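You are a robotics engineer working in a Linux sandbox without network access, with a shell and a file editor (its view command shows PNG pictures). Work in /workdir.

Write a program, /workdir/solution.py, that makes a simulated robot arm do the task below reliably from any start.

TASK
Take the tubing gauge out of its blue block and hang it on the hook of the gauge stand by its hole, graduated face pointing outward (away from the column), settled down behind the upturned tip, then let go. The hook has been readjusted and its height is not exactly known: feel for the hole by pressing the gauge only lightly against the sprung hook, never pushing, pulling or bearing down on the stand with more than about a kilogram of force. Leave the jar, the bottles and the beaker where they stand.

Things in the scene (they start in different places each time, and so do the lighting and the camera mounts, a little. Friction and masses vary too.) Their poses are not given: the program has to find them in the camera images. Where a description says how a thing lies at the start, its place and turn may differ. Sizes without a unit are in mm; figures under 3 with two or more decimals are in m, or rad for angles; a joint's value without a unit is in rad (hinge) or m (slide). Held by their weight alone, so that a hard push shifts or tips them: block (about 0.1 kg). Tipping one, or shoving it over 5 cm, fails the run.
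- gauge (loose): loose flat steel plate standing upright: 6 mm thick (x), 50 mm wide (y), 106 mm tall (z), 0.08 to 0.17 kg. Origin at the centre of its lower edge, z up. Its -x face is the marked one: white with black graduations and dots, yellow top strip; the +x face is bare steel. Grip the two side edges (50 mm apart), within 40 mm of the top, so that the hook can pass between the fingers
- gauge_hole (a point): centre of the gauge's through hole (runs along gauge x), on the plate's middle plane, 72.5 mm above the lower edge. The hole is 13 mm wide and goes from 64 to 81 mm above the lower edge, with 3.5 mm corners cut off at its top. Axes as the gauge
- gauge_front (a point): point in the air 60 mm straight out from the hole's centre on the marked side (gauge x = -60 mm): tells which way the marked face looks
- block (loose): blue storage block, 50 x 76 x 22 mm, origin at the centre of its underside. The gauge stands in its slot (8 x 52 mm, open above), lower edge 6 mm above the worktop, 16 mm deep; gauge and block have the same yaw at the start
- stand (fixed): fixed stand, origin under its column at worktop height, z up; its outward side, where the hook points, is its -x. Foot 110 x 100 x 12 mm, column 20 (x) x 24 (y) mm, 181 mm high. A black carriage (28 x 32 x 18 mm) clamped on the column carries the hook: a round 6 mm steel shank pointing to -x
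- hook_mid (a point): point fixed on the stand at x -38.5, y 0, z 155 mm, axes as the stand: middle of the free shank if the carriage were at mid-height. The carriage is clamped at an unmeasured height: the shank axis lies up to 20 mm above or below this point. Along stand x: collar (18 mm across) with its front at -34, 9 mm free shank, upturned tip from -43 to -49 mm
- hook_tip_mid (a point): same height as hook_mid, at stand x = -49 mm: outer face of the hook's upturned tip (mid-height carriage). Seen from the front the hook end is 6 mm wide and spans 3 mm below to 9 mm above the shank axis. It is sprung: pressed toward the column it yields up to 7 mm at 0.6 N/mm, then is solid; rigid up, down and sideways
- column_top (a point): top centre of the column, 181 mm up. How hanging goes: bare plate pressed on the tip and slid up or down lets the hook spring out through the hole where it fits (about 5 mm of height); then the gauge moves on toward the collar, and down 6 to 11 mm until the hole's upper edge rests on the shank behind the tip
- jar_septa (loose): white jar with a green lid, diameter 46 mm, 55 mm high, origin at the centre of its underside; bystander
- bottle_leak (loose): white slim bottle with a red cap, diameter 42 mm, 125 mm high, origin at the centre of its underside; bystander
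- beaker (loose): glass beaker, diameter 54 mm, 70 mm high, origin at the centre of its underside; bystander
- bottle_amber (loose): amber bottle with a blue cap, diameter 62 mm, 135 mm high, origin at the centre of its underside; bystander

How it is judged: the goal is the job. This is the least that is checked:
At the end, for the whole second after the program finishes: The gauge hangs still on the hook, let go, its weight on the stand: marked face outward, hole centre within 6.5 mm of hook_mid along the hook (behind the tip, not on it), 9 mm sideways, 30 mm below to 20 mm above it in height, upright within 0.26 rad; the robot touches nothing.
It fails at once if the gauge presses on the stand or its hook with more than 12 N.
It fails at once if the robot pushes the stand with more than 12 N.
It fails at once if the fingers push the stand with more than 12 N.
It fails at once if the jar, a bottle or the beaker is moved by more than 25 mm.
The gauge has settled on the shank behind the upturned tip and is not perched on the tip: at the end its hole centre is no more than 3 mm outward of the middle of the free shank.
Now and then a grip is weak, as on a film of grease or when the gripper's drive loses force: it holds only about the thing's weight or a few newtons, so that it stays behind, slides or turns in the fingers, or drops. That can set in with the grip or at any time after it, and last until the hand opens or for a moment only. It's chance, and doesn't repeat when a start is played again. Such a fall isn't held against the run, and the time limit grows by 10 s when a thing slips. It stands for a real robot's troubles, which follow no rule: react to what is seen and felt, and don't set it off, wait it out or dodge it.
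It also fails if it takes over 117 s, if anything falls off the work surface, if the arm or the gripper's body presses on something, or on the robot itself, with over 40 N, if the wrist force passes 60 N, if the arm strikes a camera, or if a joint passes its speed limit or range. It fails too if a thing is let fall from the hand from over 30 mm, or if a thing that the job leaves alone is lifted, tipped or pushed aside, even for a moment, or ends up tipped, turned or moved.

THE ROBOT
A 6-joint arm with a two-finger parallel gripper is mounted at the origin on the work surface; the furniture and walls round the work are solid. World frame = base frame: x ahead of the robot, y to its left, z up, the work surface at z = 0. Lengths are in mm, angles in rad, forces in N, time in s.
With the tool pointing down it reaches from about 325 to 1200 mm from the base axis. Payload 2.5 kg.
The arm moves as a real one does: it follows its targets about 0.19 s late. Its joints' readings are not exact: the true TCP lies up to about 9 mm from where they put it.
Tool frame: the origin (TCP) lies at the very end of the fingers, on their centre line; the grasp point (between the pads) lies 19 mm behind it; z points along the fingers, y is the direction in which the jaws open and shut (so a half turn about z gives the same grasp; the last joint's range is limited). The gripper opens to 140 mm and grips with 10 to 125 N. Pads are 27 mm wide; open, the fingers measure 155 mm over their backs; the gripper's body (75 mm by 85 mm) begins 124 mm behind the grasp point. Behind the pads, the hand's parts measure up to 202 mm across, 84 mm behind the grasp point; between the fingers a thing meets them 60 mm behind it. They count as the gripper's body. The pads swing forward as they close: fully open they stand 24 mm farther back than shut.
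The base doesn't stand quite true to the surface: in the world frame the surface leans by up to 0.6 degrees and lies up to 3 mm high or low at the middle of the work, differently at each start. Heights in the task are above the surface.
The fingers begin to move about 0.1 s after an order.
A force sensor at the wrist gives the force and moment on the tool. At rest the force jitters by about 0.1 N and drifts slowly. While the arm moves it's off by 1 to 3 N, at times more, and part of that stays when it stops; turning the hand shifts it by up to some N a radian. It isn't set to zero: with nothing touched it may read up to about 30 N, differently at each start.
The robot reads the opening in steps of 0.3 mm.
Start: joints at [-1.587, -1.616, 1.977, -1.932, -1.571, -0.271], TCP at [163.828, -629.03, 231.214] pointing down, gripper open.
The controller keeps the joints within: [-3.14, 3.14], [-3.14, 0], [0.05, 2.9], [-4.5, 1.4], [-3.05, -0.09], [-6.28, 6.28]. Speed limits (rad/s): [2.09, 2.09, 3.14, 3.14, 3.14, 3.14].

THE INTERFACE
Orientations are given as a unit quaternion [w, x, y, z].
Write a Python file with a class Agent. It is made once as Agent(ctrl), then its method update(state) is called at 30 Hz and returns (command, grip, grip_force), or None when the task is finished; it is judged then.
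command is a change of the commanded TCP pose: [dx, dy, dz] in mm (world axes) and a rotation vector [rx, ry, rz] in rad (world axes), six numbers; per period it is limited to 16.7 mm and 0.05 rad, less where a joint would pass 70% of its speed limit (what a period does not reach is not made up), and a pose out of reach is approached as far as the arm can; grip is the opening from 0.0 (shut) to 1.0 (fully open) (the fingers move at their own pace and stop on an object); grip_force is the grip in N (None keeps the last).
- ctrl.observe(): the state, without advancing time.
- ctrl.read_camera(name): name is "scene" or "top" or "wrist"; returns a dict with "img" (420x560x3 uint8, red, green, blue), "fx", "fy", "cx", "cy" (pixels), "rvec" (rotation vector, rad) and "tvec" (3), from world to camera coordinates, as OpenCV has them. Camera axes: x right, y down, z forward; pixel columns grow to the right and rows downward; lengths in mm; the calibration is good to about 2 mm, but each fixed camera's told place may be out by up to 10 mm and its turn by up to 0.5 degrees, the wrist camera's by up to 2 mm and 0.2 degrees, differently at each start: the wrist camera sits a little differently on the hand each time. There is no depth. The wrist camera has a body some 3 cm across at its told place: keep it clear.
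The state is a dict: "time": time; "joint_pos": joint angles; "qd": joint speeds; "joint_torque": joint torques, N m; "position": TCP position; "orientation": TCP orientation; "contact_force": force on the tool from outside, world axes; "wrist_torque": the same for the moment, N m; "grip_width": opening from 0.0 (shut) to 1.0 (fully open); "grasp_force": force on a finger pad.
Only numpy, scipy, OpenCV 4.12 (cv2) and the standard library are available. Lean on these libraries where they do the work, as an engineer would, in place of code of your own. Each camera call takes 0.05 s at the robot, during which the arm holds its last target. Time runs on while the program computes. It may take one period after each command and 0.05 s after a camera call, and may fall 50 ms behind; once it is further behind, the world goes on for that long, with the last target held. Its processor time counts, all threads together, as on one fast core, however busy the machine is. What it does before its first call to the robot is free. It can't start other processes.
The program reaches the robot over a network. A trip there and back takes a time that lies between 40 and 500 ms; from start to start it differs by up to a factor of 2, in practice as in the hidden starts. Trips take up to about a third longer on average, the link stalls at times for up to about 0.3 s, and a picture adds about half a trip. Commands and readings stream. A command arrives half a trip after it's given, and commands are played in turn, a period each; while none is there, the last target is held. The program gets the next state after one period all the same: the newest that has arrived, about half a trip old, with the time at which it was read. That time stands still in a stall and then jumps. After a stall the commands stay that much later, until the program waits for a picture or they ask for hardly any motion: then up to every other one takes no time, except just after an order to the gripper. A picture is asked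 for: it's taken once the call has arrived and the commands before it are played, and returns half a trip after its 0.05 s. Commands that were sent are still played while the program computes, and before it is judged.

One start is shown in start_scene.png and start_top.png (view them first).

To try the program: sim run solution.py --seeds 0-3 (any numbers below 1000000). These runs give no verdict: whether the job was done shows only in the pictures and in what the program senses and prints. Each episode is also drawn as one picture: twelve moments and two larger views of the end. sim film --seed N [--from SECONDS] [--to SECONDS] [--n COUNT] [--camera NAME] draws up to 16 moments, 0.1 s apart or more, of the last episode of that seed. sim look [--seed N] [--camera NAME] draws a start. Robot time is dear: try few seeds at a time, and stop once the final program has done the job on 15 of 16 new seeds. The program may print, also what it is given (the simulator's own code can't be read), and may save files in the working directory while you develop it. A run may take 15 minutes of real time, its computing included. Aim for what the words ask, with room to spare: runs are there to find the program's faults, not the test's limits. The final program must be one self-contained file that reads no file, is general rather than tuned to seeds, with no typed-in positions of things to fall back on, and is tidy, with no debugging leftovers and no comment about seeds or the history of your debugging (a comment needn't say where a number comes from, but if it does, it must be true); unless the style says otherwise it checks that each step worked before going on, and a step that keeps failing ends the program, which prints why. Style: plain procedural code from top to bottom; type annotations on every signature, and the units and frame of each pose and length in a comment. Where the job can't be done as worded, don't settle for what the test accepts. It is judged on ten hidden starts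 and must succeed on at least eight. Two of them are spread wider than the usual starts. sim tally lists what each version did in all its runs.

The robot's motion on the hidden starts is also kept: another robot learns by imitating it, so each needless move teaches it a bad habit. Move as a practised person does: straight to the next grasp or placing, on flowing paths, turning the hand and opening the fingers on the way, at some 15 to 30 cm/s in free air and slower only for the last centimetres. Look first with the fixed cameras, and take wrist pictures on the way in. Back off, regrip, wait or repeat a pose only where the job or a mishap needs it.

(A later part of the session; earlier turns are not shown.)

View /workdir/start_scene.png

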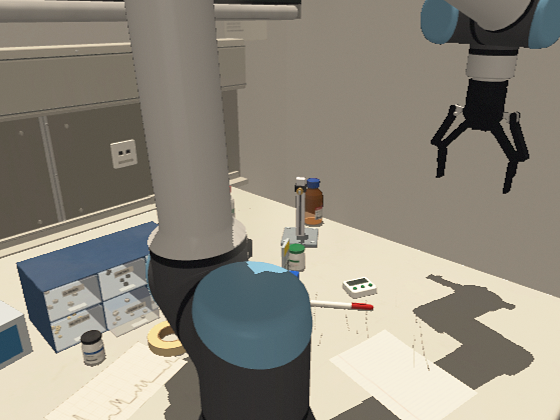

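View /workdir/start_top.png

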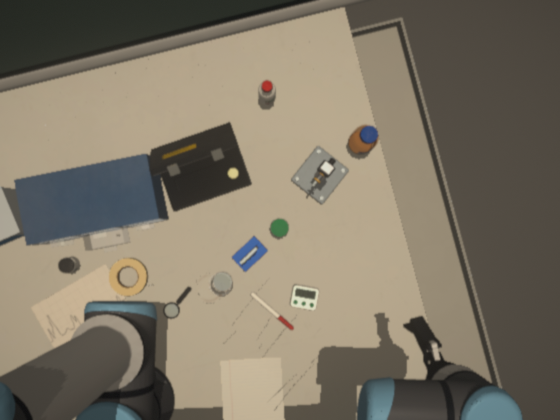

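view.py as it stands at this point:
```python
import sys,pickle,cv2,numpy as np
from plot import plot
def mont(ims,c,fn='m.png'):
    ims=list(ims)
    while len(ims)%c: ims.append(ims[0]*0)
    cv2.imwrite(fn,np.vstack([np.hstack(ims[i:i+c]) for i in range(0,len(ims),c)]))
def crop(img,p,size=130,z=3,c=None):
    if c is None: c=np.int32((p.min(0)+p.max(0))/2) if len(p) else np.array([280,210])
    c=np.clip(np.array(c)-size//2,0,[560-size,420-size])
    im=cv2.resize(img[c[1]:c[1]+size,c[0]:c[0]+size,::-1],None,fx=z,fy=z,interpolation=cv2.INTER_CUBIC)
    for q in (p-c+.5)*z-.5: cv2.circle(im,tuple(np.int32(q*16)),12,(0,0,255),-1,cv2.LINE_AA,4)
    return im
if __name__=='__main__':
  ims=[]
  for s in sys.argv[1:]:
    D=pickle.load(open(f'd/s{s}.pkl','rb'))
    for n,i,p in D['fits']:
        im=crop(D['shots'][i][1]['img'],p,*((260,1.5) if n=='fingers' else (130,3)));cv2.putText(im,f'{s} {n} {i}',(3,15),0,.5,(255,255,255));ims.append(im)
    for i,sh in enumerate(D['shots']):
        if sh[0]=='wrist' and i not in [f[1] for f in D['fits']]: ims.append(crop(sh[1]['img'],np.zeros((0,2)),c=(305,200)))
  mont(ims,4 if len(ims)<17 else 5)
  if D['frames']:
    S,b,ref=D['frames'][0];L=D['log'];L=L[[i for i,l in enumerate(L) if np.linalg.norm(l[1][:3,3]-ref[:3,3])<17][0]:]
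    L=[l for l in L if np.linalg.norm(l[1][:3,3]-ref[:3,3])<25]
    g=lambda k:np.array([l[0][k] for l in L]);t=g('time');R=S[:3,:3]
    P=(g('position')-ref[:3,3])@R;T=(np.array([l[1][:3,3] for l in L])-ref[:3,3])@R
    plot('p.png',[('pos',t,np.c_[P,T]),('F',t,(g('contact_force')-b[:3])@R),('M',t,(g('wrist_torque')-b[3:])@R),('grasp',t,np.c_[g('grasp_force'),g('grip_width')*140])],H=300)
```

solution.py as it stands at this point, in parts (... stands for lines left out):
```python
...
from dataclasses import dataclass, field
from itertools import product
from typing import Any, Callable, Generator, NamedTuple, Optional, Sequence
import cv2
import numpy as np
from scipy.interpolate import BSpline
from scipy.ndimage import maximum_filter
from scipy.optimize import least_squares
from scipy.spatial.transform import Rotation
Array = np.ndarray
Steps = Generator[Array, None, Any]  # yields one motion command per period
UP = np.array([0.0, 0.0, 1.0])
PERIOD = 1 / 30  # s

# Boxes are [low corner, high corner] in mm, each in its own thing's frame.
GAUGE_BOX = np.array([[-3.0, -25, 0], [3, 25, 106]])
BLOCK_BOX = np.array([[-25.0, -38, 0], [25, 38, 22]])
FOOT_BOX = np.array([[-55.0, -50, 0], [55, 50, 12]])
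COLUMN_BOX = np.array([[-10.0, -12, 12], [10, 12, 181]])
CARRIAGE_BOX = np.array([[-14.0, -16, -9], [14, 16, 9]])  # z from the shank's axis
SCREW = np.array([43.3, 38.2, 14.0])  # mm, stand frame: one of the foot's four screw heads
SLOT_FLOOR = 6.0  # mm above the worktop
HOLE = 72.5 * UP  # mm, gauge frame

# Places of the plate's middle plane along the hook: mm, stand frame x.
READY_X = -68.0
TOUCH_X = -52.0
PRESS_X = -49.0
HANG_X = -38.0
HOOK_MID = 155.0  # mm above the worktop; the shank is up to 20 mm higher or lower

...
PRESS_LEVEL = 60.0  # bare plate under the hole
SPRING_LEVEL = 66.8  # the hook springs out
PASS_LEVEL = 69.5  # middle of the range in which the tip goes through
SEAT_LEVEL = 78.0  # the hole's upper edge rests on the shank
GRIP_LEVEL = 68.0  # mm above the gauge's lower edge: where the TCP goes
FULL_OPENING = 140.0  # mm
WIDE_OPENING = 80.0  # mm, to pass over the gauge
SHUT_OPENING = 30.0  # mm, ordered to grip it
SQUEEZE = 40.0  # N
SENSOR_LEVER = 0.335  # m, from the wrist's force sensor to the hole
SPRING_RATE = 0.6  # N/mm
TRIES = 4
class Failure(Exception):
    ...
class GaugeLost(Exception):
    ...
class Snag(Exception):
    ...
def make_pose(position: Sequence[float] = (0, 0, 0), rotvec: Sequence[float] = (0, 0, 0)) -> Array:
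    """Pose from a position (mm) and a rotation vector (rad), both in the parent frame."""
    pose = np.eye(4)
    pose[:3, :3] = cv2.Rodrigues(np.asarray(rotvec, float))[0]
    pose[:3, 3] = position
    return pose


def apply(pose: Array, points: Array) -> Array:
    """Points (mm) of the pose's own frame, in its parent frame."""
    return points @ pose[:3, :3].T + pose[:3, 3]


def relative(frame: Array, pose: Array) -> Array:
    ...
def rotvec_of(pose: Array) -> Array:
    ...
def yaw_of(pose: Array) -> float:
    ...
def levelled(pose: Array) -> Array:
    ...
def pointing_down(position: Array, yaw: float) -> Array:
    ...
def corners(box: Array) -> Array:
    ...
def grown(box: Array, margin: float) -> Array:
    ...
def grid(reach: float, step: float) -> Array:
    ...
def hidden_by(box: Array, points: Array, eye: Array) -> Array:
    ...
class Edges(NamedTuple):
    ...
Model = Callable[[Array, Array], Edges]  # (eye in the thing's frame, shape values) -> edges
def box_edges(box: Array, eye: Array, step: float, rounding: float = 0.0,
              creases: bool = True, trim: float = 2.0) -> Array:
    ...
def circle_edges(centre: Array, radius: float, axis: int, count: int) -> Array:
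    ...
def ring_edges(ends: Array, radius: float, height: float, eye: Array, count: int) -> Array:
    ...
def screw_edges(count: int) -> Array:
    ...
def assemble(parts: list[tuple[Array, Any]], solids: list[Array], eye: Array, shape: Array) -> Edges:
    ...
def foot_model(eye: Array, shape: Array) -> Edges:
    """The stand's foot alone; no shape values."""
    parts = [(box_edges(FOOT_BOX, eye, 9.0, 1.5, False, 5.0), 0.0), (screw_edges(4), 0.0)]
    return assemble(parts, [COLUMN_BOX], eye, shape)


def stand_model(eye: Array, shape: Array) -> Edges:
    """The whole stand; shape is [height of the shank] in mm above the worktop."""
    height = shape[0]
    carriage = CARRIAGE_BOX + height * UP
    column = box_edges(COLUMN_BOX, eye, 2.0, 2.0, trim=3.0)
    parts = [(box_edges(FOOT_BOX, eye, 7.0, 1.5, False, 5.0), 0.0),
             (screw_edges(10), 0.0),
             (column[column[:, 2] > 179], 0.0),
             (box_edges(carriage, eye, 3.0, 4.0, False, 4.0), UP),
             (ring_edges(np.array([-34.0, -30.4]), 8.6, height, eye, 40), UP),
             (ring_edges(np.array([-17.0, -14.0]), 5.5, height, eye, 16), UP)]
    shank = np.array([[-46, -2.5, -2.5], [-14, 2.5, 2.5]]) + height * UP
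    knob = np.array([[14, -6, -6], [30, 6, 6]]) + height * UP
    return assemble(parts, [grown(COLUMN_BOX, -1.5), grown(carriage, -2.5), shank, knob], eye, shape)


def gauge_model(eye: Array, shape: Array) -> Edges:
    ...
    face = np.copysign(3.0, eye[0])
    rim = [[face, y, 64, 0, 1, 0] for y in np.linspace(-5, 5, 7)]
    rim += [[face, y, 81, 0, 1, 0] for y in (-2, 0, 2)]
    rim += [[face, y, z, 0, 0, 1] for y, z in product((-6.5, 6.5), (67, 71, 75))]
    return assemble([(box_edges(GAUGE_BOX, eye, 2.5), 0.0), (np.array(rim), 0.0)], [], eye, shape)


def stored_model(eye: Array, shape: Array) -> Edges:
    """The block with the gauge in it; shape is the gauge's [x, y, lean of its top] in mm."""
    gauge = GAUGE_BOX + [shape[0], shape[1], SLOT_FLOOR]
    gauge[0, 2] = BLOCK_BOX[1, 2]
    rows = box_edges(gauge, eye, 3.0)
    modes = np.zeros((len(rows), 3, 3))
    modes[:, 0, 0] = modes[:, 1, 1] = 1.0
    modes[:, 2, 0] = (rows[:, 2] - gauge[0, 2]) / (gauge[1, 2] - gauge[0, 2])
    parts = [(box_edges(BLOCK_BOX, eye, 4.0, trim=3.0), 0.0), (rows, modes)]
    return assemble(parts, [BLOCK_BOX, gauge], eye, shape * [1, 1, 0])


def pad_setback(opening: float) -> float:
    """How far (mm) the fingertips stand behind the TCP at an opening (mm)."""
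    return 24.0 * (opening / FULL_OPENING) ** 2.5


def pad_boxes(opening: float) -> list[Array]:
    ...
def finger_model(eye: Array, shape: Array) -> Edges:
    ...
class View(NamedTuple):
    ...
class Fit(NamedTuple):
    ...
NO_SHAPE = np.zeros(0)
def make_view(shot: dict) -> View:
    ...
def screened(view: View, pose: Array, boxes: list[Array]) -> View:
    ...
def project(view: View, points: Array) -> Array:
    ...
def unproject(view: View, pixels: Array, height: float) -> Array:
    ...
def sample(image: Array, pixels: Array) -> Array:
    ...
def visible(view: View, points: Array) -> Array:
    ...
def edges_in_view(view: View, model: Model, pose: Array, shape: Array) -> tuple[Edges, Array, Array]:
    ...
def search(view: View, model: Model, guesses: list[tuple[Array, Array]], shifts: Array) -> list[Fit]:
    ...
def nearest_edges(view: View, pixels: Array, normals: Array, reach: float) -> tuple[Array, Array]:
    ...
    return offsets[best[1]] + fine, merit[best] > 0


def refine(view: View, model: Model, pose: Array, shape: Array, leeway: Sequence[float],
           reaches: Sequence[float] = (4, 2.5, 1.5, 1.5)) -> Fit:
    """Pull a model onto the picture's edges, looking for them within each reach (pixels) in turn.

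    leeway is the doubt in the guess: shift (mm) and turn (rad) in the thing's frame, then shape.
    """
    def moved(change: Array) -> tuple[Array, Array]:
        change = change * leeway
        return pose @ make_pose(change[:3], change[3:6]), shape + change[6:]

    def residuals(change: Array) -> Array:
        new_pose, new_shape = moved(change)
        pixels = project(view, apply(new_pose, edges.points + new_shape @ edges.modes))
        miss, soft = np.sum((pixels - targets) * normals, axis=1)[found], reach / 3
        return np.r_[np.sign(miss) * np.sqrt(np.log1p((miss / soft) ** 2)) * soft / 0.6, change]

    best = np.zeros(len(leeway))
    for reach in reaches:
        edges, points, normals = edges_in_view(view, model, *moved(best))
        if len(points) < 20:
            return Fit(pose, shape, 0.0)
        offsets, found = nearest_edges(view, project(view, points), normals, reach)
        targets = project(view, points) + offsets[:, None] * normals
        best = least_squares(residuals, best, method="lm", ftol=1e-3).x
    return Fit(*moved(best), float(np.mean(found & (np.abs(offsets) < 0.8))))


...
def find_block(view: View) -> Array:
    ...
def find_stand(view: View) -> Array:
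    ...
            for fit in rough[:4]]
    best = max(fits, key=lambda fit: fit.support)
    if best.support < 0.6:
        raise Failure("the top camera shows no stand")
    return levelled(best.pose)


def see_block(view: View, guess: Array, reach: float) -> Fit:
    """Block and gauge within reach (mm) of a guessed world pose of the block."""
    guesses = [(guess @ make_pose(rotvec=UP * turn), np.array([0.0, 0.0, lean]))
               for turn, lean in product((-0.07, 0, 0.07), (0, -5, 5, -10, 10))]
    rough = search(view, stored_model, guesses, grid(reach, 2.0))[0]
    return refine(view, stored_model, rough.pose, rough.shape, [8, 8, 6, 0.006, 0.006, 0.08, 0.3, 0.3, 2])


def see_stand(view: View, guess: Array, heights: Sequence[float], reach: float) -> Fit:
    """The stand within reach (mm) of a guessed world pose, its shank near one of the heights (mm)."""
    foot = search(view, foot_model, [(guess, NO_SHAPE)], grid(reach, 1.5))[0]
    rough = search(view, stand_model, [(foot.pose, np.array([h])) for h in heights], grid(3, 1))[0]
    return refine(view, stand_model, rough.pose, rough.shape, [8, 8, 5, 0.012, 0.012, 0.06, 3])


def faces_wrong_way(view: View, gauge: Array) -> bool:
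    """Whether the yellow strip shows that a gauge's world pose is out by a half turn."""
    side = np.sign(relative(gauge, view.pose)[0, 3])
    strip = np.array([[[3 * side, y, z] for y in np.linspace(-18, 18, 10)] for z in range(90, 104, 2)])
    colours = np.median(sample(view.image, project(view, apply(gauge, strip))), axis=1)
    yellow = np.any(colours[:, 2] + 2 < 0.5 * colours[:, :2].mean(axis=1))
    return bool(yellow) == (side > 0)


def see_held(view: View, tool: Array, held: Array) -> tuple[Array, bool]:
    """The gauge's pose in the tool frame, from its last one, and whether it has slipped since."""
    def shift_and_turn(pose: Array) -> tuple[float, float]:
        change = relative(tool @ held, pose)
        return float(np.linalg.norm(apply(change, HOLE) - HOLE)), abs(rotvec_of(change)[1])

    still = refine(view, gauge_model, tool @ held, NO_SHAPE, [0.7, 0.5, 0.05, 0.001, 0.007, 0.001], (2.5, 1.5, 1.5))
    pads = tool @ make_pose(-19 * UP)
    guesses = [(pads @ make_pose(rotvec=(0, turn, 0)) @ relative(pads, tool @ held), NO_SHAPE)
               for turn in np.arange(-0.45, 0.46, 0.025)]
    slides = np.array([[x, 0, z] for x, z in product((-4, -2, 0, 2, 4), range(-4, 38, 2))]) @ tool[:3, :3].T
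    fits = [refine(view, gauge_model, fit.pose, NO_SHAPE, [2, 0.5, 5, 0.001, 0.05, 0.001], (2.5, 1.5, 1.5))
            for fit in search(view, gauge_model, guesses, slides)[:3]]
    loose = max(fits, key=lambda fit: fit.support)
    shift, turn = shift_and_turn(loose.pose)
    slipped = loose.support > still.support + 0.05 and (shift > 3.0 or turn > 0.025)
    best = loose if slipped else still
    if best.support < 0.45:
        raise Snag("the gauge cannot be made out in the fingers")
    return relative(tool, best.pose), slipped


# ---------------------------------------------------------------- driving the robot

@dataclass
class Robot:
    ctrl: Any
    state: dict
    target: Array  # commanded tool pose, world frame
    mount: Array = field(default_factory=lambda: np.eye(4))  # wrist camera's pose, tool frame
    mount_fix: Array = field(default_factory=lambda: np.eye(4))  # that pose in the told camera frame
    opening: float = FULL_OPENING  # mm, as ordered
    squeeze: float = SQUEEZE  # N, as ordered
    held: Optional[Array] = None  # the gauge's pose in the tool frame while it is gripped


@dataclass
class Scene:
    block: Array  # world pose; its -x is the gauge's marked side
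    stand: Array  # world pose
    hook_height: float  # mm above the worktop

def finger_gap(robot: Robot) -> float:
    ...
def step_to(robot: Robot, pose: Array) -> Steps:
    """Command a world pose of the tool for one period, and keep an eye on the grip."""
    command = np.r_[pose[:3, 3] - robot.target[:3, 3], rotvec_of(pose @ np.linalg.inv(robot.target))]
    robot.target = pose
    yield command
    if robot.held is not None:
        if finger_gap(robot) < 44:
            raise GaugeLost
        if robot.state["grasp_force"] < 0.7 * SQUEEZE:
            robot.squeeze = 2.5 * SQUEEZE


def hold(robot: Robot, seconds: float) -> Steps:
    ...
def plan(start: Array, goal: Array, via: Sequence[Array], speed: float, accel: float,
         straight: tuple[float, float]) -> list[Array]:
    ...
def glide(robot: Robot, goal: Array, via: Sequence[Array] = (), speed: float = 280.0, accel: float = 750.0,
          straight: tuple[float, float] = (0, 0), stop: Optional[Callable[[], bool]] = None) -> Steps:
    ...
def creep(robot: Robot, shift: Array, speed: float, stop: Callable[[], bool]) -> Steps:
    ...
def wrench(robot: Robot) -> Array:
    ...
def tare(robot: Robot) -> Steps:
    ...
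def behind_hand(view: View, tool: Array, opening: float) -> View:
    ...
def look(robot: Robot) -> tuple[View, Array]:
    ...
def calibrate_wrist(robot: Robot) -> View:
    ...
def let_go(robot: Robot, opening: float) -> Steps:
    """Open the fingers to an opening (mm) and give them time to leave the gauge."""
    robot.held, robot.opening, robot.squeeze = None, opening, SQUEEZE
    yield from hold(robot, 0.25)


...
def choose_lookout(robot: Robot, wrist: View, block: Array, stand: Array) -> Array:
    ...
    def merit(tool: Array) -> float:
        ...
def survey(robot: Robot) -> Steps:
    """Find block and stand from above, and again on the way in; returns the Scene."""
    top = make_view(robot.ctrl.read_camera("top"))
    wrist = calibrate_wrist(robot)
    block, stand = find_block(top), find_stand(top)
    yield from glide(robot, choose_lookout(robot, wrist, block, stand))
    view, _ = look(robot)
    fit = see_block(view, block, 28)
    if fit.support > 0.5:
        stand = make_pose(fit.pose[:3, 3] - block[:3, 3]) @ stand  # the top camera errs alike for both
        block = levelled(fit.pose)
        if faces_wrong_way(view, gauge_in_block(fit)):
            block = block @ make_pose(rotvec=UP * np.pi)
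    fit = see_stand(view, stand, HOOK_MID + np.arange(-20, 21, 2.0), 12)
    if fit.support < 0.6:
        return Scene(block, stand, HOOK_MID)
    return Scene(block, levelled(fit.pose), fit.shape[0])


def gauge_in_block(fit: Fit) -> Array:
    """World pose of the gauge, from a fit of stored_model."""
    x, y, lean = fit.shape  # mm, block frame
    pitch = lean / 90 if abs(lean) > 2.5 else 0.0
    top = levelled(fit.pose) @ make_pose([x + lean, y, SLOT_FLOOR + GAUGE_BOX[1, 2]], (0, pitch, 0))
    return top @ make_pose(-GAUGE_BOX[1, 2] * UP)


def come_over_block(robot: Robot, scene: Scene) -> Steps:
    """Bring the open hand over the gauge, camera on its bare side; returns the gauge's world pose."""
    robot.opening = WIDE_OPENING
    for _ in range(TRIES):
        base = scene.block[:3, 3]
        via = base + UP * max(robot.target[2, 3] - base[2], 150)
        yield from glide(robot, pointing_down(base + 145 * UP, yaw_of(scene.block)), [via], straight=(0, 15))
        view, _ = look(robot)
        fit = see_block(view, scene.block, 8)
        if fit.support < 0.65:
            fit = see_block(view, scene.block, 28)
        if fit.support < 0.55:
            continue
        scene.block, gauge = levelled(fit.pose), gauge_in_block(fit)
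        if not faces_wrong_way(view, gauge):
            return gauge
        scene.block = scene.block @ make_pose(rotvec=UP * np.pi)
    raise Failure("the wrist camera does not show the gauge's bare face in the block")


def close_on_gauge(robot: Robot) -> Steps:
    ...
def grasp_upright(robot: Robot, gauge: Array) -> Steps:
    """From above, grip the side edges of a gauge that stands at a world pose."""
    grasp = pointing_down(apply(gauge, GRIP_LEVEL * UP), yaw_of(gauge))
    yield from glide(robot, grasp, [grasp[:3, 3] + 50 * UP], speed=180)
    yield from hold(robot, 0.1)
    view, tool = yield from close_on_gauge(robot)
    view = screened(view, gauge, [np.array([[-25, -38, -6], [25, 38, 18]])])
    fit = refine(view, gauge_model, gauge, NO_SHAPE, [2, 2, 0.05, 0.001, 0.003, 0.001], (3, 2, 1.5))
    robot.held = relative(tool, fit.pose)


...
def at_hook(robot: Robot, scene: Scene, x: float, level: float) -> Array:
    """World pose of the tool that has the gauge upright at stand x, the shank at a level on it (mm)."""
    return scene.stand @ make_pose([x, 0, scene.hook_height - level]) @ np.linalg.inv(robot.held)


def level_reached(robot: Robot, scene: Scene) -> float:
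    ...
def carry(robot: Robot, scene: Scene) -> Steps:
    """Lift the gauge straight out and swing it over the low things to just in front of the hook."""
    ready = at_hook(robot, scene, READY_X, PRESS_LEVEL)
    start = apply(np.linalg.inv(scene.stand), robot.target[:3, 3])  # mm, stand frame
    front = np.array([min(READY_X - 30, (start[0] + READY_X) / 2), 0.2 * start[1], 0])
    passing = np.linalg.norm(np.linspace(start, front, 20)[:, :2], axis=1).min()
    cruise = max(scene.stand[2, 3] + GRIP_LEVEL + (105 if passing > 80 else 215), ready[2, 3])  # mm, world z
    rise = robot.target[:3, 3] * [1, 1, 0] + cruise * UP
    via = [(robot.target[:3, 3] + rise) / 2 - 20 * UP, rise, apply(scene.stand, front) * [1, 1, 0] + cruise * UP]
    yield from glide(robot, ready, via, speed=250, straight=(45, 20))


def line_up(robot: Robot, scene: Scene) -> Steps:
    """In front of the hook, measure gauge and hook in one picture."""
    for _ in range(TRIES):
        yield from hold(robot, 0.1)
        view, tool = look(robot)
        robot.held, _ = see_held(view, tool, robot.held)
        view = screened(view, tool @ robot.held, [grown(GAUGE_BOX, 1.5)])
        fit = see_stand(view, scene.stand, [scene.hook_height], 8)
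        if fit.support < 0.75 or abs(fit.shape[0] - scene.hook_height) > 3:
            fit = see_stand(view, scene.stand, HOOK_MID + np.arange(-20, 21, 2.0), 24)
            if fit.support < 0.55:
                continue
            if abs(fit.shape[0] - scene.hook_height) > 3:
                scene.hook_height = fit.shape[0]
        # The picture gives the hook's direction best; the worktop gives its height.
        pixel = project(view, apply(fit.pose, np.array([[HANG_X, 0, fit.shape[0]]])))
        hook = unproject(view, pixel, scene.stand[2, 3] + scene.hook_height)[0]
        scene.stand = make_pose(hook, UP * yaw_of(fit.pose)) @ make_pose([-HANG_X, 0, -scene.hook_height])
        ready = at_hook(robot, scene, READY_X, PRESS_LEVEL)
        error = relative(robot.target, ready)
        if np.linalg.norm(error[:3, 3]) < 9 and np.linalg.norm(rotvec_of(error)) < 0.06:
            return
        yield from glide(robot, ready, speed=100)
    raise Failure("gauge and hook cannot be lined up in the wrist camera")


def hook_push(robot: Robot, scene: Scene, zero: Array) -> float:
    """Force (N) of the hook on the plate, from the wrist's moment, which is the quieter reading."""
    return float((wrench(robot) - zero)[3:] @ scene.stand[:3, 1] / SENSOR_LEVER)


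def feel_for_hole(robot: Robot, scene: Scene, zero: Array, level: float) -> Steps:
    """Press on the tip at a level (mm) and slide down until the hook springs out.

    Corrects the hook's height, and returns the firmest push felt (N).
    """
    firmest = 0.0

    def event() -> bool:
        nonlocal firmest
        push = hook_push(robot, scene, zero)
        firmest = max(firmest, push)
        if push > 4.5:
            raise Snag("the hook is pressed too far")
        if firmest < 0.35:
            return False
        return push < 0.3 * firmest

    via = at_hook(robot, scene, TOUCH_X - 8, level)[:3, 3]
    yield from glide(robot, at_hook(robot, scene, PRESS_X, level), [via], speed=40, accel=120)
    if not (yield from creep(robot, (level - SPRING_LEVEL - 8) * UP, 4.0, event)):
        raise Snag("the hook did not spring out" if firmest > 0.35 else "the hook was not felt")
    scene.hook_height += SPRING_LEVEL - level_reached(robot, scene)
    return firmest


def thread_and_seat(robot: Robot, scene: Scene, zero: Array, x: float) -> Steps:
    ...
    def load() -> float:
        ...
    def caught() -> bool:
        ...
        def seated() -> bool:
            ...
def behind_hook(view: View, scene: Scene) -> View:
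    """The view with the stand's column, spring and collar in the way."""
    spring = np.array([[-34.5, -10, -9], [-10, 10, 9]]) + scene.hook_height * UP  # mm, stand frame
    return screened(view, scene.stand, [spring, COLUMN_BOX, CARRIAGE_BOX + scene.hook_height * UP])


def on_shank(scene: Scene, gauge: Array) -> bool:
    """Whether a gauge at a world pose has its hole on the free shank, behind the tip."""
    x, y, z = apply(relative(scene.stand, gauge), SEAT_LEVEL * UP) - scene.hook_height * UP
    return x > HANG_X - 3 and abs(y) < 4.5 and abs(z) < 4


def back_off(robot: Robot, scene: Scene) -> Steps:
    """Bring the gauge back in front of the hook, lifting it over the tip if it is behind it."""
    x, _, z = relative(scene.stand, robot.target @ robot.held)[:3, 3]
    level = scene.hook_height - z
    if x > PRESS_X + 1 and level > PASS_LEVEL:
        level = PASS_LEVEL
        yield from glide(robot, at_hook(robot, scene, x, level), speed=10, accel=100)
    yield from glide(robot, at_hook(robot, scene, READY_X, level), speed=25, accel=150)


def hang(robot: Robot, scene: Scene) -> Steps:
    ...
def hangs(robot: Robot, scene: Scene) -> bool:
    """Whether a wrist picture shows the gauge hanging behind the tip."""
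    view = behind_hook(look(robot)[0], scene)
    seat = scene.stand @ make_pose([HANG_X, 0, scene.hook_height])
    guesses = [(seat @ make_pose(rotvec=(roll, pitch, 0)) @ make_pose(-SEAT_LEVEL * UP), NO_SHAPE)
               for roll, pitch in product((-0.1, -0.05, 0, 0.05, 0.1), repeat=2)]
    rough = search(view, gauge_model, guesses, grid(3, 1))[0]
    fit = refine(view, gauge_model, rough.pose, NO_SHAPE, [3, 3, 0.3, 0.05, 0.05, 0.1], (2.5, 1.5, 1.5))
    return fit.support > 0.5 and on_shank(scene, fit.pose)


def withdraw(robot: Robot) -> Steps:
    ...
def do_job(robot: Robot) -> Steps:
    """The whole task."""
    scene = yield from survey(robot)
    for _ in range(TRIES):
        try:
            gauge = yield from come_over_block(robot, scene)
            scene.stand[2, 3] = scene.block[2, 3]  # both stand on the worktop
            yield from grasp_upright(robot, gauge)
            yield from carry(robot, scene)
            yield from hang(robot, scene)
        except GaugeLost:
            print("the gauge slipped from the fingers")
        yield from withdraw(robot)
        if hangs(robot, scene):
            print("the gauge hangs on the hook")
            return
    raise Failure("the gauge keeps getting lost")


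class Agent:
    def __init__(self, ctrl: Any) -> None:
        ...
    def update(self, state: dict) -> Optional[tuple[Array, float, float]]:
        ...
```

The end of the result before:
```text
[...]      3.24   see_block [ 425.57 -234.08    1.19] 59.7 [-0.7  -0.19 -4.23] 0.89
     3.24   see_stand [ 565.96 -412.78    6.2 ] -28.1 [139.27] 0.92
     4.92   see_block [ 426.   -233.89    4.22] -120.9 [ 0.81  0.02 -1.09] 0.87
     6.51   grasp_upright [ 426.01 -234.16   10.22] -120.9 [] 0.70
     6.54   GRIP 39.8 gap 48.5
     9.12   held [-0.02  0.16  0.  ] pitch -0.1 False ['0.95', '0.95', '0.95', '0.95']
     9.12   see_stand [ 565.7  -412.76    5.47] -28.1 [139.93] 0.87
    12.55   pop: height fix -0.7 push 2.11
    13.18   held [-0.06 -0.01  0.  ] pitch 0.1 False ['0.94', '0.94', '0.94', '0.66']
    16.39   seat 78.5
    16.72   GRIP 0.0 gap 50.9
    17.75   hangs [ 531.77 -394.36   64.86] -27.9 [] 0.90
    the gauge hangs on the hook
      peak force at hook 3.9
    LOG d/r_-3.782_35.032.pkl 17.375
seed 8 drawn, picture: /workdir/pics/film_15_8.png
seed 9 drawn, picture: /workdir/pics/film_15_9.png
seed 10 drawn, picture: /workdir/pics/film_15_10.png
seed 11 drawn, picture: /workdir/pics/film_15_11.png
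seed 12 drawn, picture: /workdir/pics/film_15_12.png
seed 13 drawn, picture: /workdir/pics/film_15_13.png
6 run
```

```bash
cd /workdir; cat > view2.py <<'E'
from view import *
ims=[]
for a in sys.argv[1:]:
    s,*pat=a.split(':');D=pickle.load(open(f'd/s{s}.pkl','rb'))
    for n,i,p in D['fits']:
        if any(n.startswith(q) for q in pat):
            im=crop(D['shots'][i][1]['img'],p,100,4);cv2.putText(im,f'{s} {n} {i}',(3,15),0,.5,(255,255,255));ims.append(im)
mont(ims,5)
E
python3 view2.py 9:see_block:grasp:held 12:see_block:grasp:held 10:see_block 13:see_block
```

View /workdir/m.png

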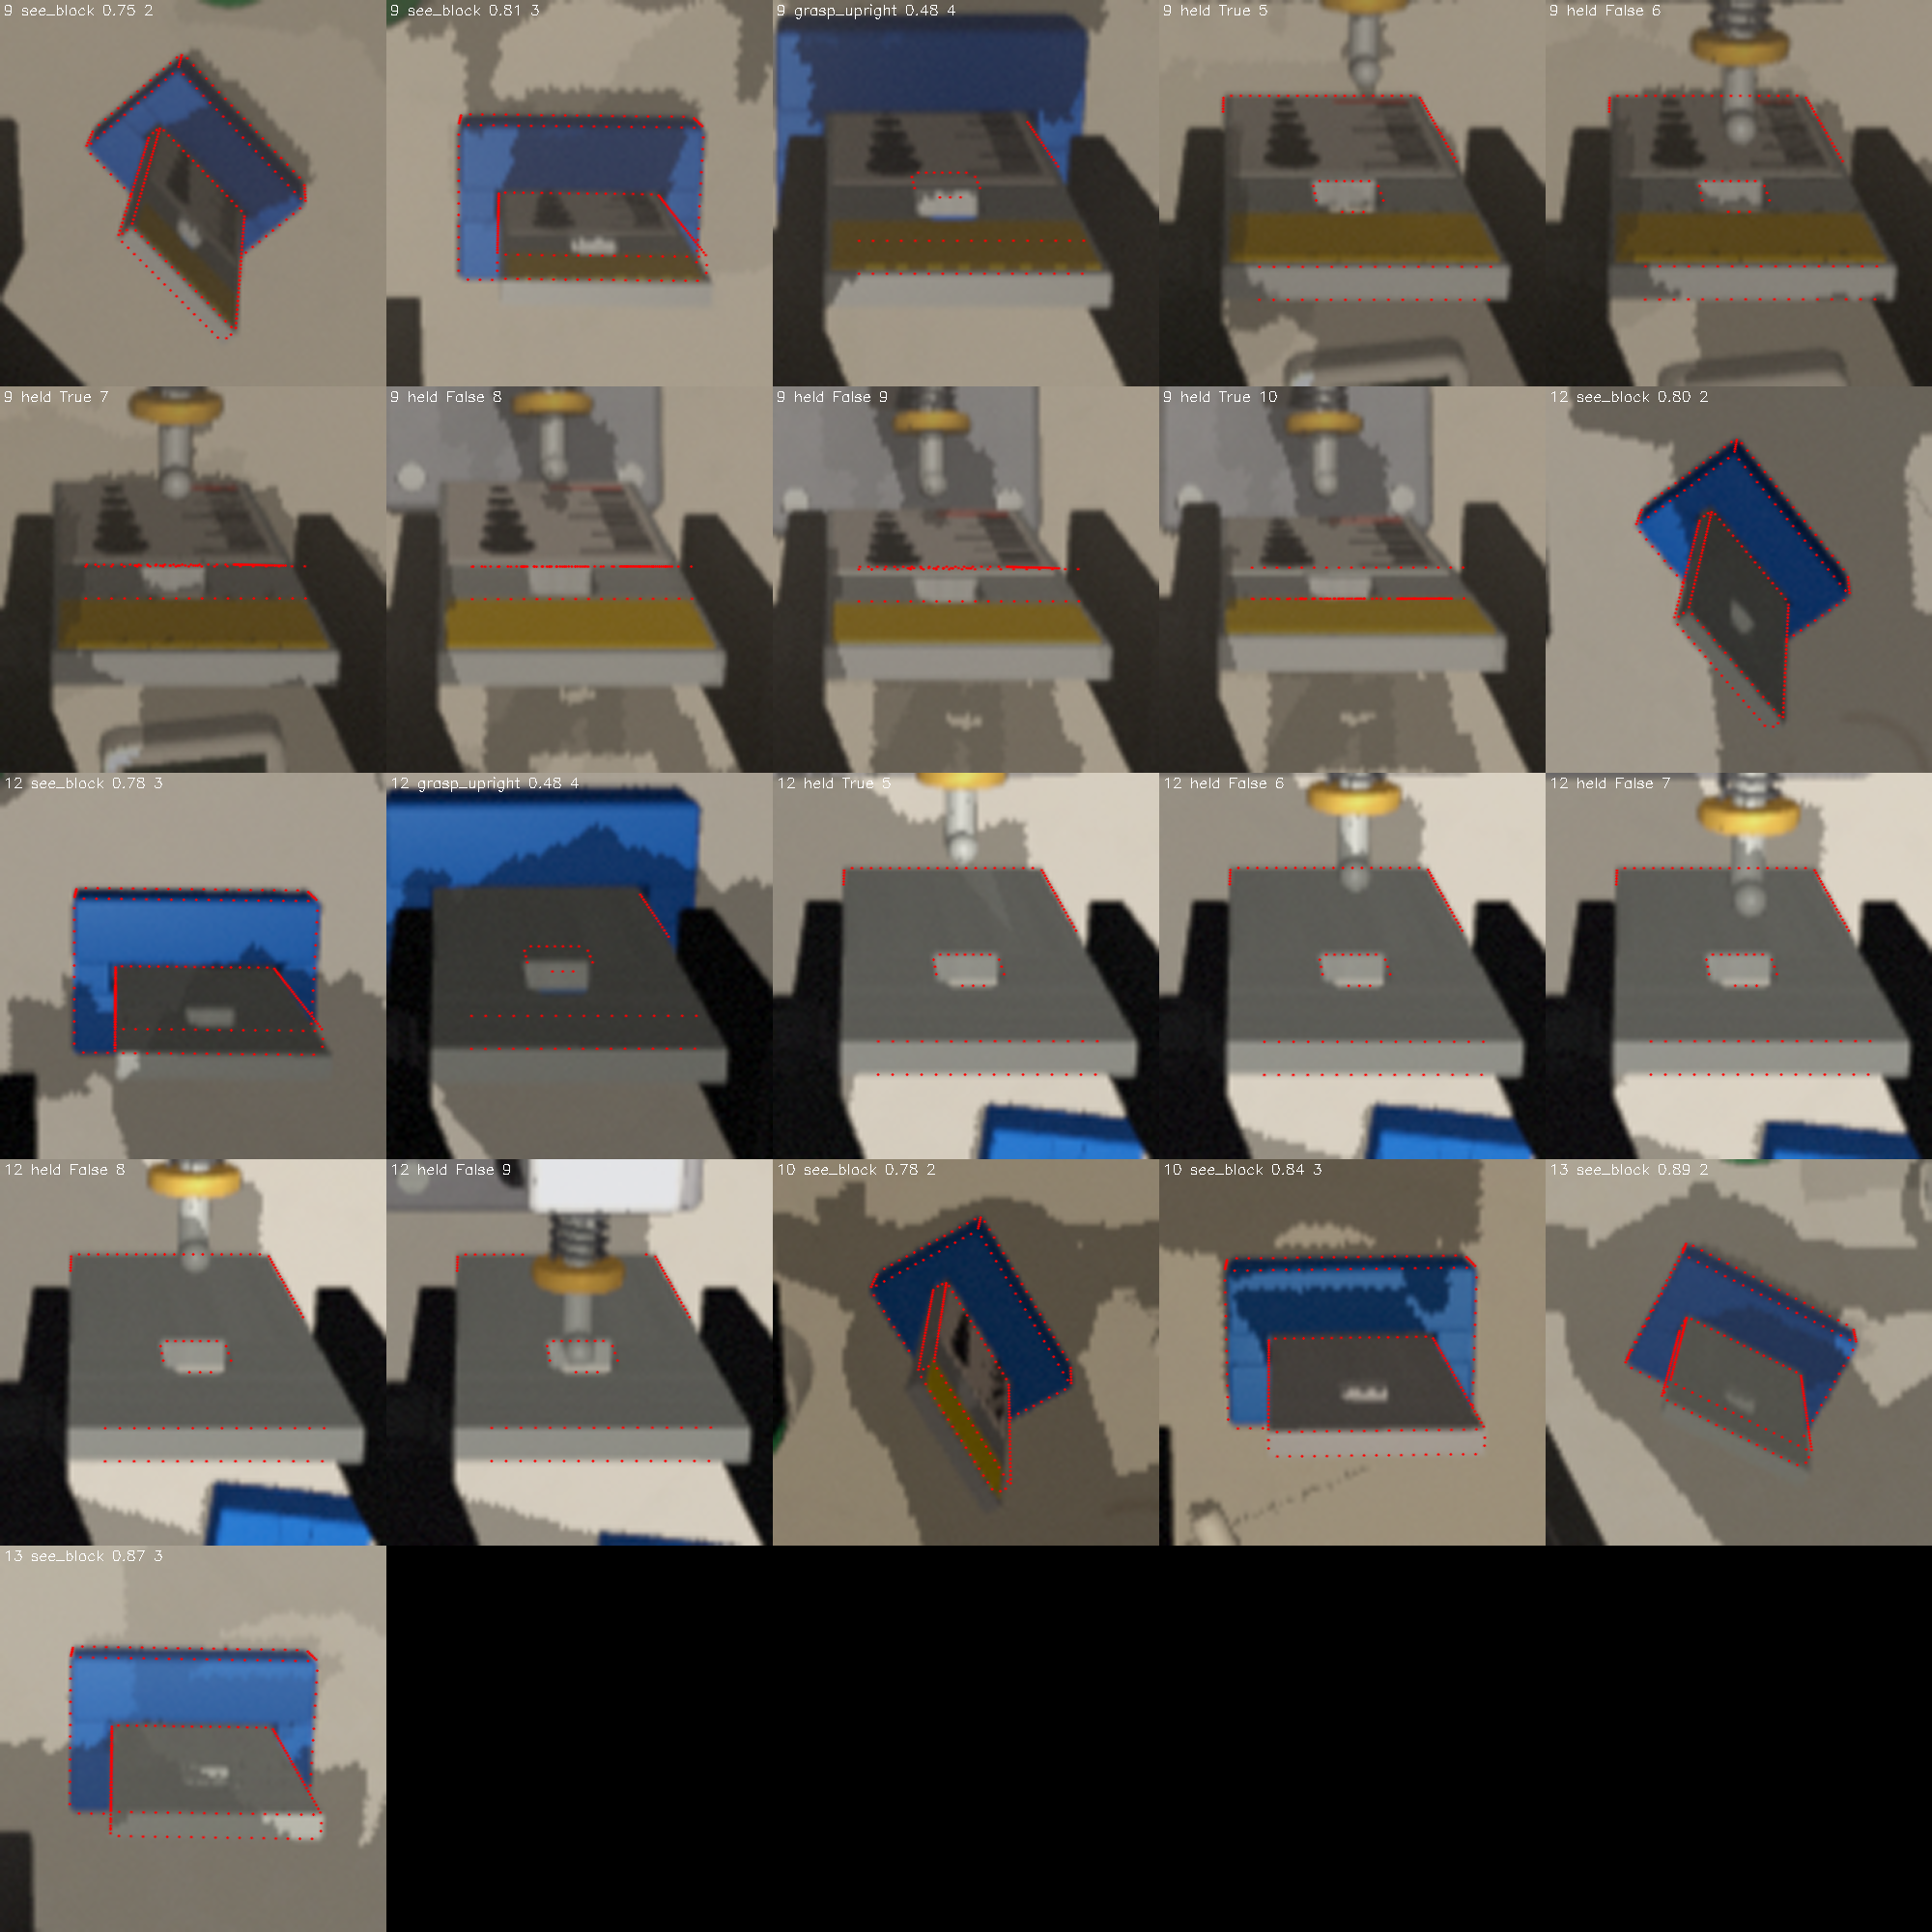

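```bash
cd /workdir; cat > ed.py <<'E'
class Ed:
    def __init__(s,f): s.f=f;s.s=open(f).read()
    def rep(s,a,b):
        assert s.s.count(a)>=1,a
        s.s=s.s.replace(a,b)
    def cut(s,a,b,new):
        i=s.s.index(a);j=s.s.index(b,i) if b else len(s.s);s.s=s.s[:i]+new+s.s[j:]
    def save(s): open(s.f,'w').write(s.s)
E
python3 - <<'E'
from ed import Ed
e=Ed('part_a.py')
e.rep("SCREW = np.array([43.3, 38.2, 14.0])","SCREW = np.array([43.6, 38.5, 14.0])")
e.rep("box_edges(FOOT_BOX, eye, 9.0, 1.5,","box_edges(FOOT_BOX, eye, 9.0, 0.5,")
e.rep("box_edges(FOOT_BOX, eye, 7.0, 1.5,","box_edges(FOOT_BOX, eye, 7.0, 0.5,")
e.cut("def stored_model","def pad_setback",'''def stored_model(eye: Array, shape: Array) -> Edges:
    """The block with the gauge upright in it; shape is the gauge's [x, y] in mm."""
    gauge = GAUGE_BOX + [shape[0], shape[1], SLOT_FLOOR]
    gauge[0, 2] = BLOCK_BOX[1, 2]
    parts = [(box_edges(BLOCK_BOX, eye, 3.0, trim=3.0), 0.0), (box_edges(gauge, eye, 4.0), np.eye(3)[:2])]
    return assemble(parts, [BLOCK_BOX, gauge], eye, shape)


''')
e.rep('''reaches: Sequence[float] = (4, 2.5, 1.5, 1.5)) -> Fit:''','''reaches: Sequence[float] = (2.5, 1.5, 1.5), pivot: Array = 0 * UP) -> Fit:''')
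e.rep('''    leeway is the doubt in the guess: shift (mm) and turn (rad) in the thing's frame, then shape.
''','''    leeway is the doubt in the guess: shift (mm) and turn (rad) about the pivot (mm), all in the
    thing's frame, then the shape values (mm).
''')
e.rep("return pose @ make_pose(change[:3], change[3:6]), shape + change[6:]","return pose @ make_pose(change[:3]) @ turned(pivot, change[3:6]), shape + change[6:]")
e.rep('''def apply(pose''','''def turned(pivot: Array, rotvec: Sequence[float]) -> Array:
    """A turn (rad) about a pivot (mm), both in the frame that is turned."""
    pose = make_pose(pivot, rotvec)
    pose[:3, 3] -= pose[:3, :3] @ pivot
    return pose


def apply(pose''')
e.rep("HOLE = 72.5 * UP  # mm, gauge frame\n","HOLE = 72.5 * UP  # mm, gauge frame\nPINCH = 92.0 * UP  # mm, gauge frame: about which it turns between the pads\n")
e.cut("def see_block",None,'''def see_block(view: View, guess: Array, reach: float) -> Fit:
    """Block and gauge within reach (mm) of a guessed world pose of the block."""
    guesses = [(guess @ make_pose(rotvec=UP * turn), np.zeros(2)) for turn in (-0.07, 0, 0.07)]
    rough = search(view, stored_model, guesses, grid(reach, 1.5))[0]
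    return refine(view, stored_model, rough.pose, rough.shape, [8, 8, 1.5, 0.006, 0.006, 0.08, 0.3, 0.3])


def see_stand(view: View, guess: Array, heights: Sequence[float], reach: float) -> Fit:
    """The stand within reach (mm) of a guessed world pose, its shank near one of the heights (mm)."""
    feet = search(view, foot_model, [(make_pose(rise * UP) @ guess, NO_SHAPE) for rise in (0, -6, 6)],
                  grid(reach, 1.5))
    fits = []
    for foot in feet:
        rough = search(view, stand_model, [(foot.pose, np.array([h])) for h in heights], grid(3, 1))[0]
        fits.append(refine(view, stand_model, rough.pose, rough.shape, [8, 8, 6, 0.012, 0.012, 0.06, 3],
                           (4, 2.5, 1.5, 1.5)))
        if fits[-1].support > 0.8:
            break
    return max(fits, key=lambda fit: fit.support)


def faces_wrong_way(view: View, gauge: Array) -> bool:
    """Whether the yellow strip, or the lack of it, shows a gauge's world pose to be out by a half turn."""
    side = np.sign(relative(gauge, view.pose)[0, 3])

    def blueness(levels: Sequence[float]) -> float:
        patch = np.array([[[3 * side, y, z] for y in (-19, -15, -11, 11, 15, 19)] for z in levels])
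        colours = sample(view.image, project(view, apply(gauge, patch))) + 1
        return float(np.median(colours[..., 2] / colours[..., :2].mean(axis=2)))

    yellow = blueness((91, 94, 97, 100)) < 0.76 * blueness((62, 66, 70, 74))
    return yellow == (side > 0)


def see_held(view: View, tool: Array, held: Array) -> tuple[Array, bool]:
    """The gauge's pose in the tool frame, from its last one, and whether it has slipped since."""
    last = tool @ held
    best = refine(view, gauge_model, last, NO_SHAPE, [0.4, 0.5, 1.5, 0.001, 0.02, 0.001], pivot=PINCH)
    if best.support < 0.85:
        guesses = [(last @ turned(PINCH, (0, turn, 0)), NO_SHAPE) for turn in np.arange(-0.22, 0.23, 0.02)]
        slides = np.array([[x, 0, z] for x, z in product((-1.5, 0, 1.5), np.arange(-8, 36, 1.5))])
        for rough in search(view, gauge_model, guesses, slides @ tool[:3, :3].T)[:3]:
            fit = refine(view, gauge_model, rough.pose, NO_SHAPE, [1, 0.5, 4, 0.001, 0.03, 0.001], pivot=PINCH)
            if fit.support > best.support + 0.08:
                best = fit
    if best.support < 0.5:
        raise Snag("the gauge cannot be made out in the fingers")
    change = relative(last, best.pose)
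    slipped = np.linalg.norm(apply(change, HOLE) - HOLE) > 2.0 or abs(rotvec_of(change)[1]) > 0.025
    return relative(tool, best.pose), bool(slipped)


''')
e.save()
e=Ed('part_b.py')
e.rep('''    if robot.held is not None:
        if finger_gap(robot) < 44:
            raise GaugeLost
        if robot.state["grasp_force"] < 0.7 * SQUEEZE:
            robot.squeeze = 2.5 * SQUEEZE
''','''    if robot.held is not None and finger_gap(robot) < 44:
        raise GaugeLost
''')
e.rep('''    stand: Array  # world pose
    hook_height: float  # mm above the worktop
''','''    stand: Array  # world pose, as last seen
    hook_height: float  # mm above the worktop, as seen
    hook: Array  # world pose with the stand's axes, where the shank's axis meets the column's
''')
e.cut('    fit = see_block(view, block, 28)','def come_over_block','''    seen = see_block(view, block, 28)
    if seen.support > 0.5:
        stand = make_pose((seen.pose - block)[:3, 3] * [1, 1, 0]) @ stand  # the top camera errs alike for both
    fit = see_stand(view, stand, HOOK_MID + np.arange(-20, 21, 2.5), 14)
    height = HOOK_MID
    if fit.support > 0.65:
        stand, height = levelled(fit.pose), fit.shape[0]
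        block[2, 3] = stand[2, 3]  # both are on the worktop, and the stand shows its height better
        seen = see_block(view, block, 28)
    if seen.support > 0.5:
        block = levelled(seen.pose)
        if faces_wrong_way(view, gauge_in_block(seen)):
            block = block @ make_pose(rotvec=UP * np.pi)
    return Scene(block, stand, height, make_pose(height * UP) @ stand)


def gauge_in_block(fit: Fit) -> Array:
    """World pose of the gauge, from a fit of stored_model."""
    return levelled(fit.pose) @ make_pose([*fit.shape, SLOT_FLOOR])


''')
e.rep('''    fit = refine(view, gauge_model, gauge, NO_SHAPE, [2, 2, 0.05, 0.001, 0.003, 0.001], (3, 2, 1.5))
    robot.held = relative(tool, fit.pose)
''','''    leeway = [2, 2, 0.05, 0.001, 0.003, 0.001]
    best = refine(view, gauge_model, gauge, NO_SHAPE, leeway, (3, 2, 1.5))
    if best.support < 0.65:  # a gauge that has slid back may lean in its slot
        guesses = [(gauge @ turned(8 * UP, (0, lean, 0)), NO_SHAPE) for lean in np.arange(-0.14, 0.15, 0.02)]
        leaning = refine(view, gauge_model, search(view, gauge_model, guesses, grid(1, 1))[0].pose, NO_SHAPE, leeway)
        best = max(best, leaning, key=lambda fit: fit.support)
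    robot.held = relative(tool, best.pose)
''')
e.rep("return scene.stand @ make_pose([x, 0, scene.hook_height - level])","return scene.hook @ make_pose([x, 0, -level])")
e.rep("cruise = max(scene.stand[2, 3]","cruise = max(scene.block[2, 3]")
e.cut("        fit = see_stand(view, scene.stand, [scene.hook_height], 8)","        ready = at_hook(robot, scene, READY_X, PRESS_LEVEL)\n        error",'''        fit = see_stand(view, scene.stand, [scene.hook_height], 6)
        if fit.support < 0.75:
            wider = see_stand(view, scene.stand, HOOK_MID + np.arange(-20, 21, 2.5), 24)
            fit = max(fit, wider, key=lambda fit: fit.support)
        if fit.support < 0.6:
            continue
        scene.stand = levelled(fit.pose)
        if fit.support > 0.75 and abs(fit.shape[0] - scene.hook_height) > 3:
            scene.hook[2, 3] += fit.shape[0] - scene.hook_height
            scene.hook_height = fit.shape[0]
        # Seen from above, the hook's direction is sharp but its height is not: keep the height.
        pixel = project(view, apply(fit.pose, np.array([[HANG_X, 0, fit.shape[0]]])))
        shank = unproject(view, pixel, scene.hook[2, 3])[0]
        scene.hook = make_pose(shank, UP * yaw_of(fit.pose)) @ make_pose([-HANG_X, 0, 0])
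''')
e.rep("scene.hook_height += SPRING_LEVEL","scene.hook[2, 3] += SPRING_LEVEL")
e.rep("@ scene.stand[:3, 1]","@ scene.hook[:3, 1]")
e.rep('''    spring = np.array([[-34.5, -10, -9], [-10, 10, 9]]) + scene.hook_height * UP  # mm, stand frame
    return screened(view, scene.stand, [spring, COLUMN_BOX, CARRIAGE_BOX + scene.hook_height * UP])''','''    spring = np.array([[-34.5, -10, -9], [-10, 10, 9]])  # mm, hook frame
    return screened(view, scene.hook, [spring, CARRIAGE_BOX, COLUMN_BOX - scene.hook_height * UP])''')
e.rep("apply(relative(scene.stand, gauge), SEAT_LEVEL * UP) - scene.hook_height * UP","apply(relative(scene.hook, gauge), SEAT_LEVEL * UP)")
e.cut("    x, _, z = relative(scene.stand, robot.target @ robot.held)","def hang(",'''    x, _, z = apply(relative(scene.hook, robot.target @ robot.held), HOLE) - HOLE
    level = -z
    if x > PRESS_X + 1 and level > PASS_LEVEL:
        level = PASS_LEVEL
        yield from glide(robot, at_hook(robot, scene, x, level), speed=10, accel=100)
    via = [at_hook(robot, scene, ahead, level)[:3, 3] for ahead in (min(x, TOUCH_X) - 1, READY_X)]
    yield from glide(robot, at_hook(robot, scene, READY_X, PRESS_LEVEL), via, speed=30, accel=150, straight=(15, 0))


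''')
e.rep("seat = scene.stand @ make_pose([HANG_X, 0, scene.hook_height])","seat = scene.hook @ make_pose([HANG_X, 0, 0])")
e.rep("            scene.stand[2, 3] = scene.block[2, 3]  # both stand on the worktop\n","            scene.hook[2, 3] = scene.block[2, 3] + scene.hook_height  # both stand on the worktop\n")
e.rep(", 0.1], (2.5, 1.5, 1.5))",", 0.1])")
e.rep("robot.held, robot.opening, robot.squeeze = None, opening, SQUEEZE","robot.held, robot.opening = None, opening")
e.save()
w=Ed('wrap.txt')
w.rep("h=scene.hook_height;_D['frames'].append((scene.stand.copy()","h=scene.hook[2,3];_D['frames'].append((scene.hook.copy()");w.rep("(scene.hook_height-h,r)","(scene.hook[2,3]-h,r)");w.save()
E
cat part_a.py part_b.py > solution.py
cat > off.py <<'E'
import pickle,sys,time,numpy as np
import solution as S
from solution import *
np.set_printoptions(precision=1,suppress=True,linewidth=190)
class C:
    def __init__(s,D): s.D=D;s.i=0;s.st=D['log'][0][0]
    def observe(s): return s.st
    def read_camera(s,n):
        a=s.D['shots'][s.i];s.i+=1;s.st=a[2];return a[1]
def blue(view,gauge):
    side=np.sign(relative(gauge,view.pose)[0,3])
    def b(levels):
        patch=np.array([[[3*side,y,z] for y in(-19,-15,-11,11,15,19)] for z in levels]);c=sample(view.image,project(view,apply(gauge,patch)))+1;return np.median(c[...,2]/c[...,:2].mean(axis=2))
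    return b((91,94,97,100))/b((62,66,70,74))
fw=S.faces_wrong_way
def f2(v,g): print('y%.2f'%blue(v,g),end=' ');return fw(v,g)
S.faces_wrong_way=f2
rf=S.refine
def r2(v,m,*a,**k):
    f=rf(v,m,*a,**k)
    if m in(stand_model,stored_model): print(m.__name__[:4],'z%.1f'%f.pose[2,3],f.shape,'%.2f |'%f.support,end=' ')
    return f
S.refine=r2
for s in sys.argv[1:]:
    D=pickle.load(open(f'd/s{s}.pkl','rb'));c=C(D);r=Agent(c).robot;print(s,end=': ');t=time.process_time()
    g=survey(r)
    try:
        while 1: next(g)
    except StopIteration as e: sc=e.value
    v,tool=look(r);f=see_block(v,sc.block,8);ga=gauge_in_block(f);f2(v,ga)
    if fw(v,ga): print('WRONG');continue
    v,tool=look(r);v=screened(v,ga,[np.array([[-25,-38,-6],[25,38,18]])]);f=refine(v,gauge_model,ga,NO_SHAPE,[2,2,.05,.001,.003,.001],(3,2,1.5));held=relative(tool,f.pose)
    print('grasp',relative(ga,f.pose)[:2,3],'%.2f'%f.support,end=' ')
    v,tool=look(r);h,sl=see_held(v,tool,held);d=relative(held,h);fl=refine(v,gauge_model,tool@h,NO_SHAPE,[5,1,10,.001,.05,.001])
    print('held',apply(d,HOLE)-HOLE,sl,'free dz %.1f'%relative(tool@held,fl.pose)[2,3],'%.2f'%fl.support,end=' ')
    see_stand(screened(v,tool@h,[grown(GAUGE_BOX,1.5)]),sc.stand,[sc.hook_height],6);print('%.2fs'%(time.process_time()-t))
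E
OMP_NUM_THREADS=1 python3 off.py $(seq 1 13)
```

```text
1: stor z1.8 [-0.3 -0.2] 0.81 | stan z5.4 [150.7] 0.86 | stor z4.7 [-0.3 -0.3] 0.81 | y1.00 stor z3.6 [0.3 0.1] 0.88 | y1.00 grasp [ 0.2 -0.3] 0.80 held [0.2 0.3 0.4] False free dz 1.4 0.98 stan z3.8 [150.] 0.89 | 0.53s
2: stor z0.9 [-0.3  0.1] 0.79 | stan z1.2 [152.4] 0.90 | stor z1.5 [-0.3  0.1] 0.80 | y1.00 stor z1.5 [0.6 0.1] 0.88 | y1.00 grasp [0.4 0.5] 0.90 held [ 0.  -0.   0.5] False free dz 1.6 0.83 stan z3.1 [152.8] 0.91 | 0.53s
3: stor z0.4 [-0.3  0.2] 0.78 | stan z3.4 [152.1] 0.86 | stor z1.6 [-0.3  0.2] 0.77 | y1.00 stor z1.3 [ 0.6 -0.1] 0.76 | y1.00 grasp [0.1 0.1] 0.62 held [0.1 0.3 0.3] False free dz 0.7 0.73 stan z2.6 [154.] 0.88 | 0.54s
4: stor z4.4 [-0.  -0.2] 0.91 | stan z5.8 [153.5] 0.89 | stor z7.5 [-0.1 -0.2] 0.89 | y1.00 stor z5.4 [ 0.3 -0. ] 0.88 | y0.99 grasp [0.3 0.1] 0.97 held [0.1 0.  0.3] False free dz 0.8 0.96 stan z5.8 [152.9] 0.87 | 0.50s
5: stor z0.8 [-0.4  0.3] 0.75 | stan z0.1 [153.5] 0.96 | stor z0.9 [-0.4  0.3] 0.75 | y1.00 stor z2.5 [0.6 0.3] 0.84 | y1.00 grasp [0.6 0.4] 0.90 held [-0.3 -0.4 -0.1] False free dz -1.4 0.97 stan z2.2 [152.7] 0.90 | 0.52s
6: stor z4.3 [-0.1 -0.1] 0.77 | stan z8.4 [168.] 0.91 | stor z9.3 [-0.2 -0.2] 0.82 | y1.00 stor z7.7 [ 0.3 -0.1] 0.87 | y1.00 grasp [0.3 0.2] 0.96 held [0.  0.2 0.3] False free dz 0.9 0.95 stan z8.2 [169.3] 0.88 | 0.48s
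7: stor z2.4 [-0.4  0.2] 0.80 | stan z4.7 [146.3] 0.91 | stor z5.0 [-0.5  0.2] 0.80 | y0.05 stor z4.5 [0.2 0.3] 0.88 | y1.00 grasp [-1.2 -1. ] 0.96 held [0.3 0.4 0.3] False free dz 1.1 0.96 stan z4.7 [146.7] 0.84 | 0.49s
8: stor z-0.6 [-0.1 -0. ] 0.79 | stan z2.5 [143.6] 0.92 | stor z0.7 [-0.1  0. ] 0.79 | y1.00 stor z2.7 [ 0.3 -0.1] 0.86 | y1.00 grasp [ 0.1 -0.5] 0.90 held [0.3 0.3 1.1] False free dz 2.2 0.94 stan z3.8 [143.2] 0.87 | 0.51s
9: stor z-0.4 [-0.2  0.1] 0.76 | stan z5.7 [162.9] 0.88 | stor z3.0 [-0.2  0.1] 0.75 | y0.61 stor z3.6 [-0.6  0. ] 0.80 | y0.61 grasp [ 0.9 -0.3] 0.75 held [-0.3 -0.1  0.7] False free dz 3.9 0.89 stan z4.8 [164.1] 0.87 | 0.52s
10: stor z-0.9 [-0.2  0.1] 0.84 | stan z0.4 [158.5] 0.94 | stor z-0.6 [-0.2  0.1] 0.84 | y0.04 stor z4.1 [ 0.5 -0.1] 0.86 | y1.00 grasp [-0.7 -0.7] 0.87 held [ 0.1 -0.1  0.2] False free dz 0.6 0.97 stan z4.0 [159.6] 0.91 | 0.51s
11: stor z-0.6 [-0.1 -0. ] 0.78 | stan z0.6 [162.] 0.94 | stor z-0.3 [-0.1 -0. ] 0.77 | y1.00 stor z-2.1 [ 0.3 -0.1] 0.78 | y1.00 grasp [-0.2 -0.1] 0.71 held [0.4 0.3 0.9] False free dz 2.2 0.95 stan z0.5 [162.2] 0.84 | 0.55s
12: stor z-0.8 [-0.2  0.2] 0.78 | stan z5.7 [140.] 0.96 | stor z2.9 [-0.2  0.1] 0.77 | y1.00 stor z3.3 [ 0.5 -0.2] 0.84 | y0.99 grasp [0.  0.1] 0.64 held [0.1 0.3 0.7] False free dz 1.8 0.97 stan z6.9 [140.8] 0.91 | 0.53s
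13: stor z2.7 [-0.3  0.1] 0.83 | stan z5.0 [139.] 0.91 | stor z5.3 [-0.3  0.1] 0.84 | y1.00 stor z5.0 [ 0.4 -0. ] 0.87 | y1.00 grasp [0.1 0.3] 0.70 held [0.1 0.2 0.4] False free dz 0.7 0.95 stan z4.7 [140.4] 0.88 | 0.54s
```

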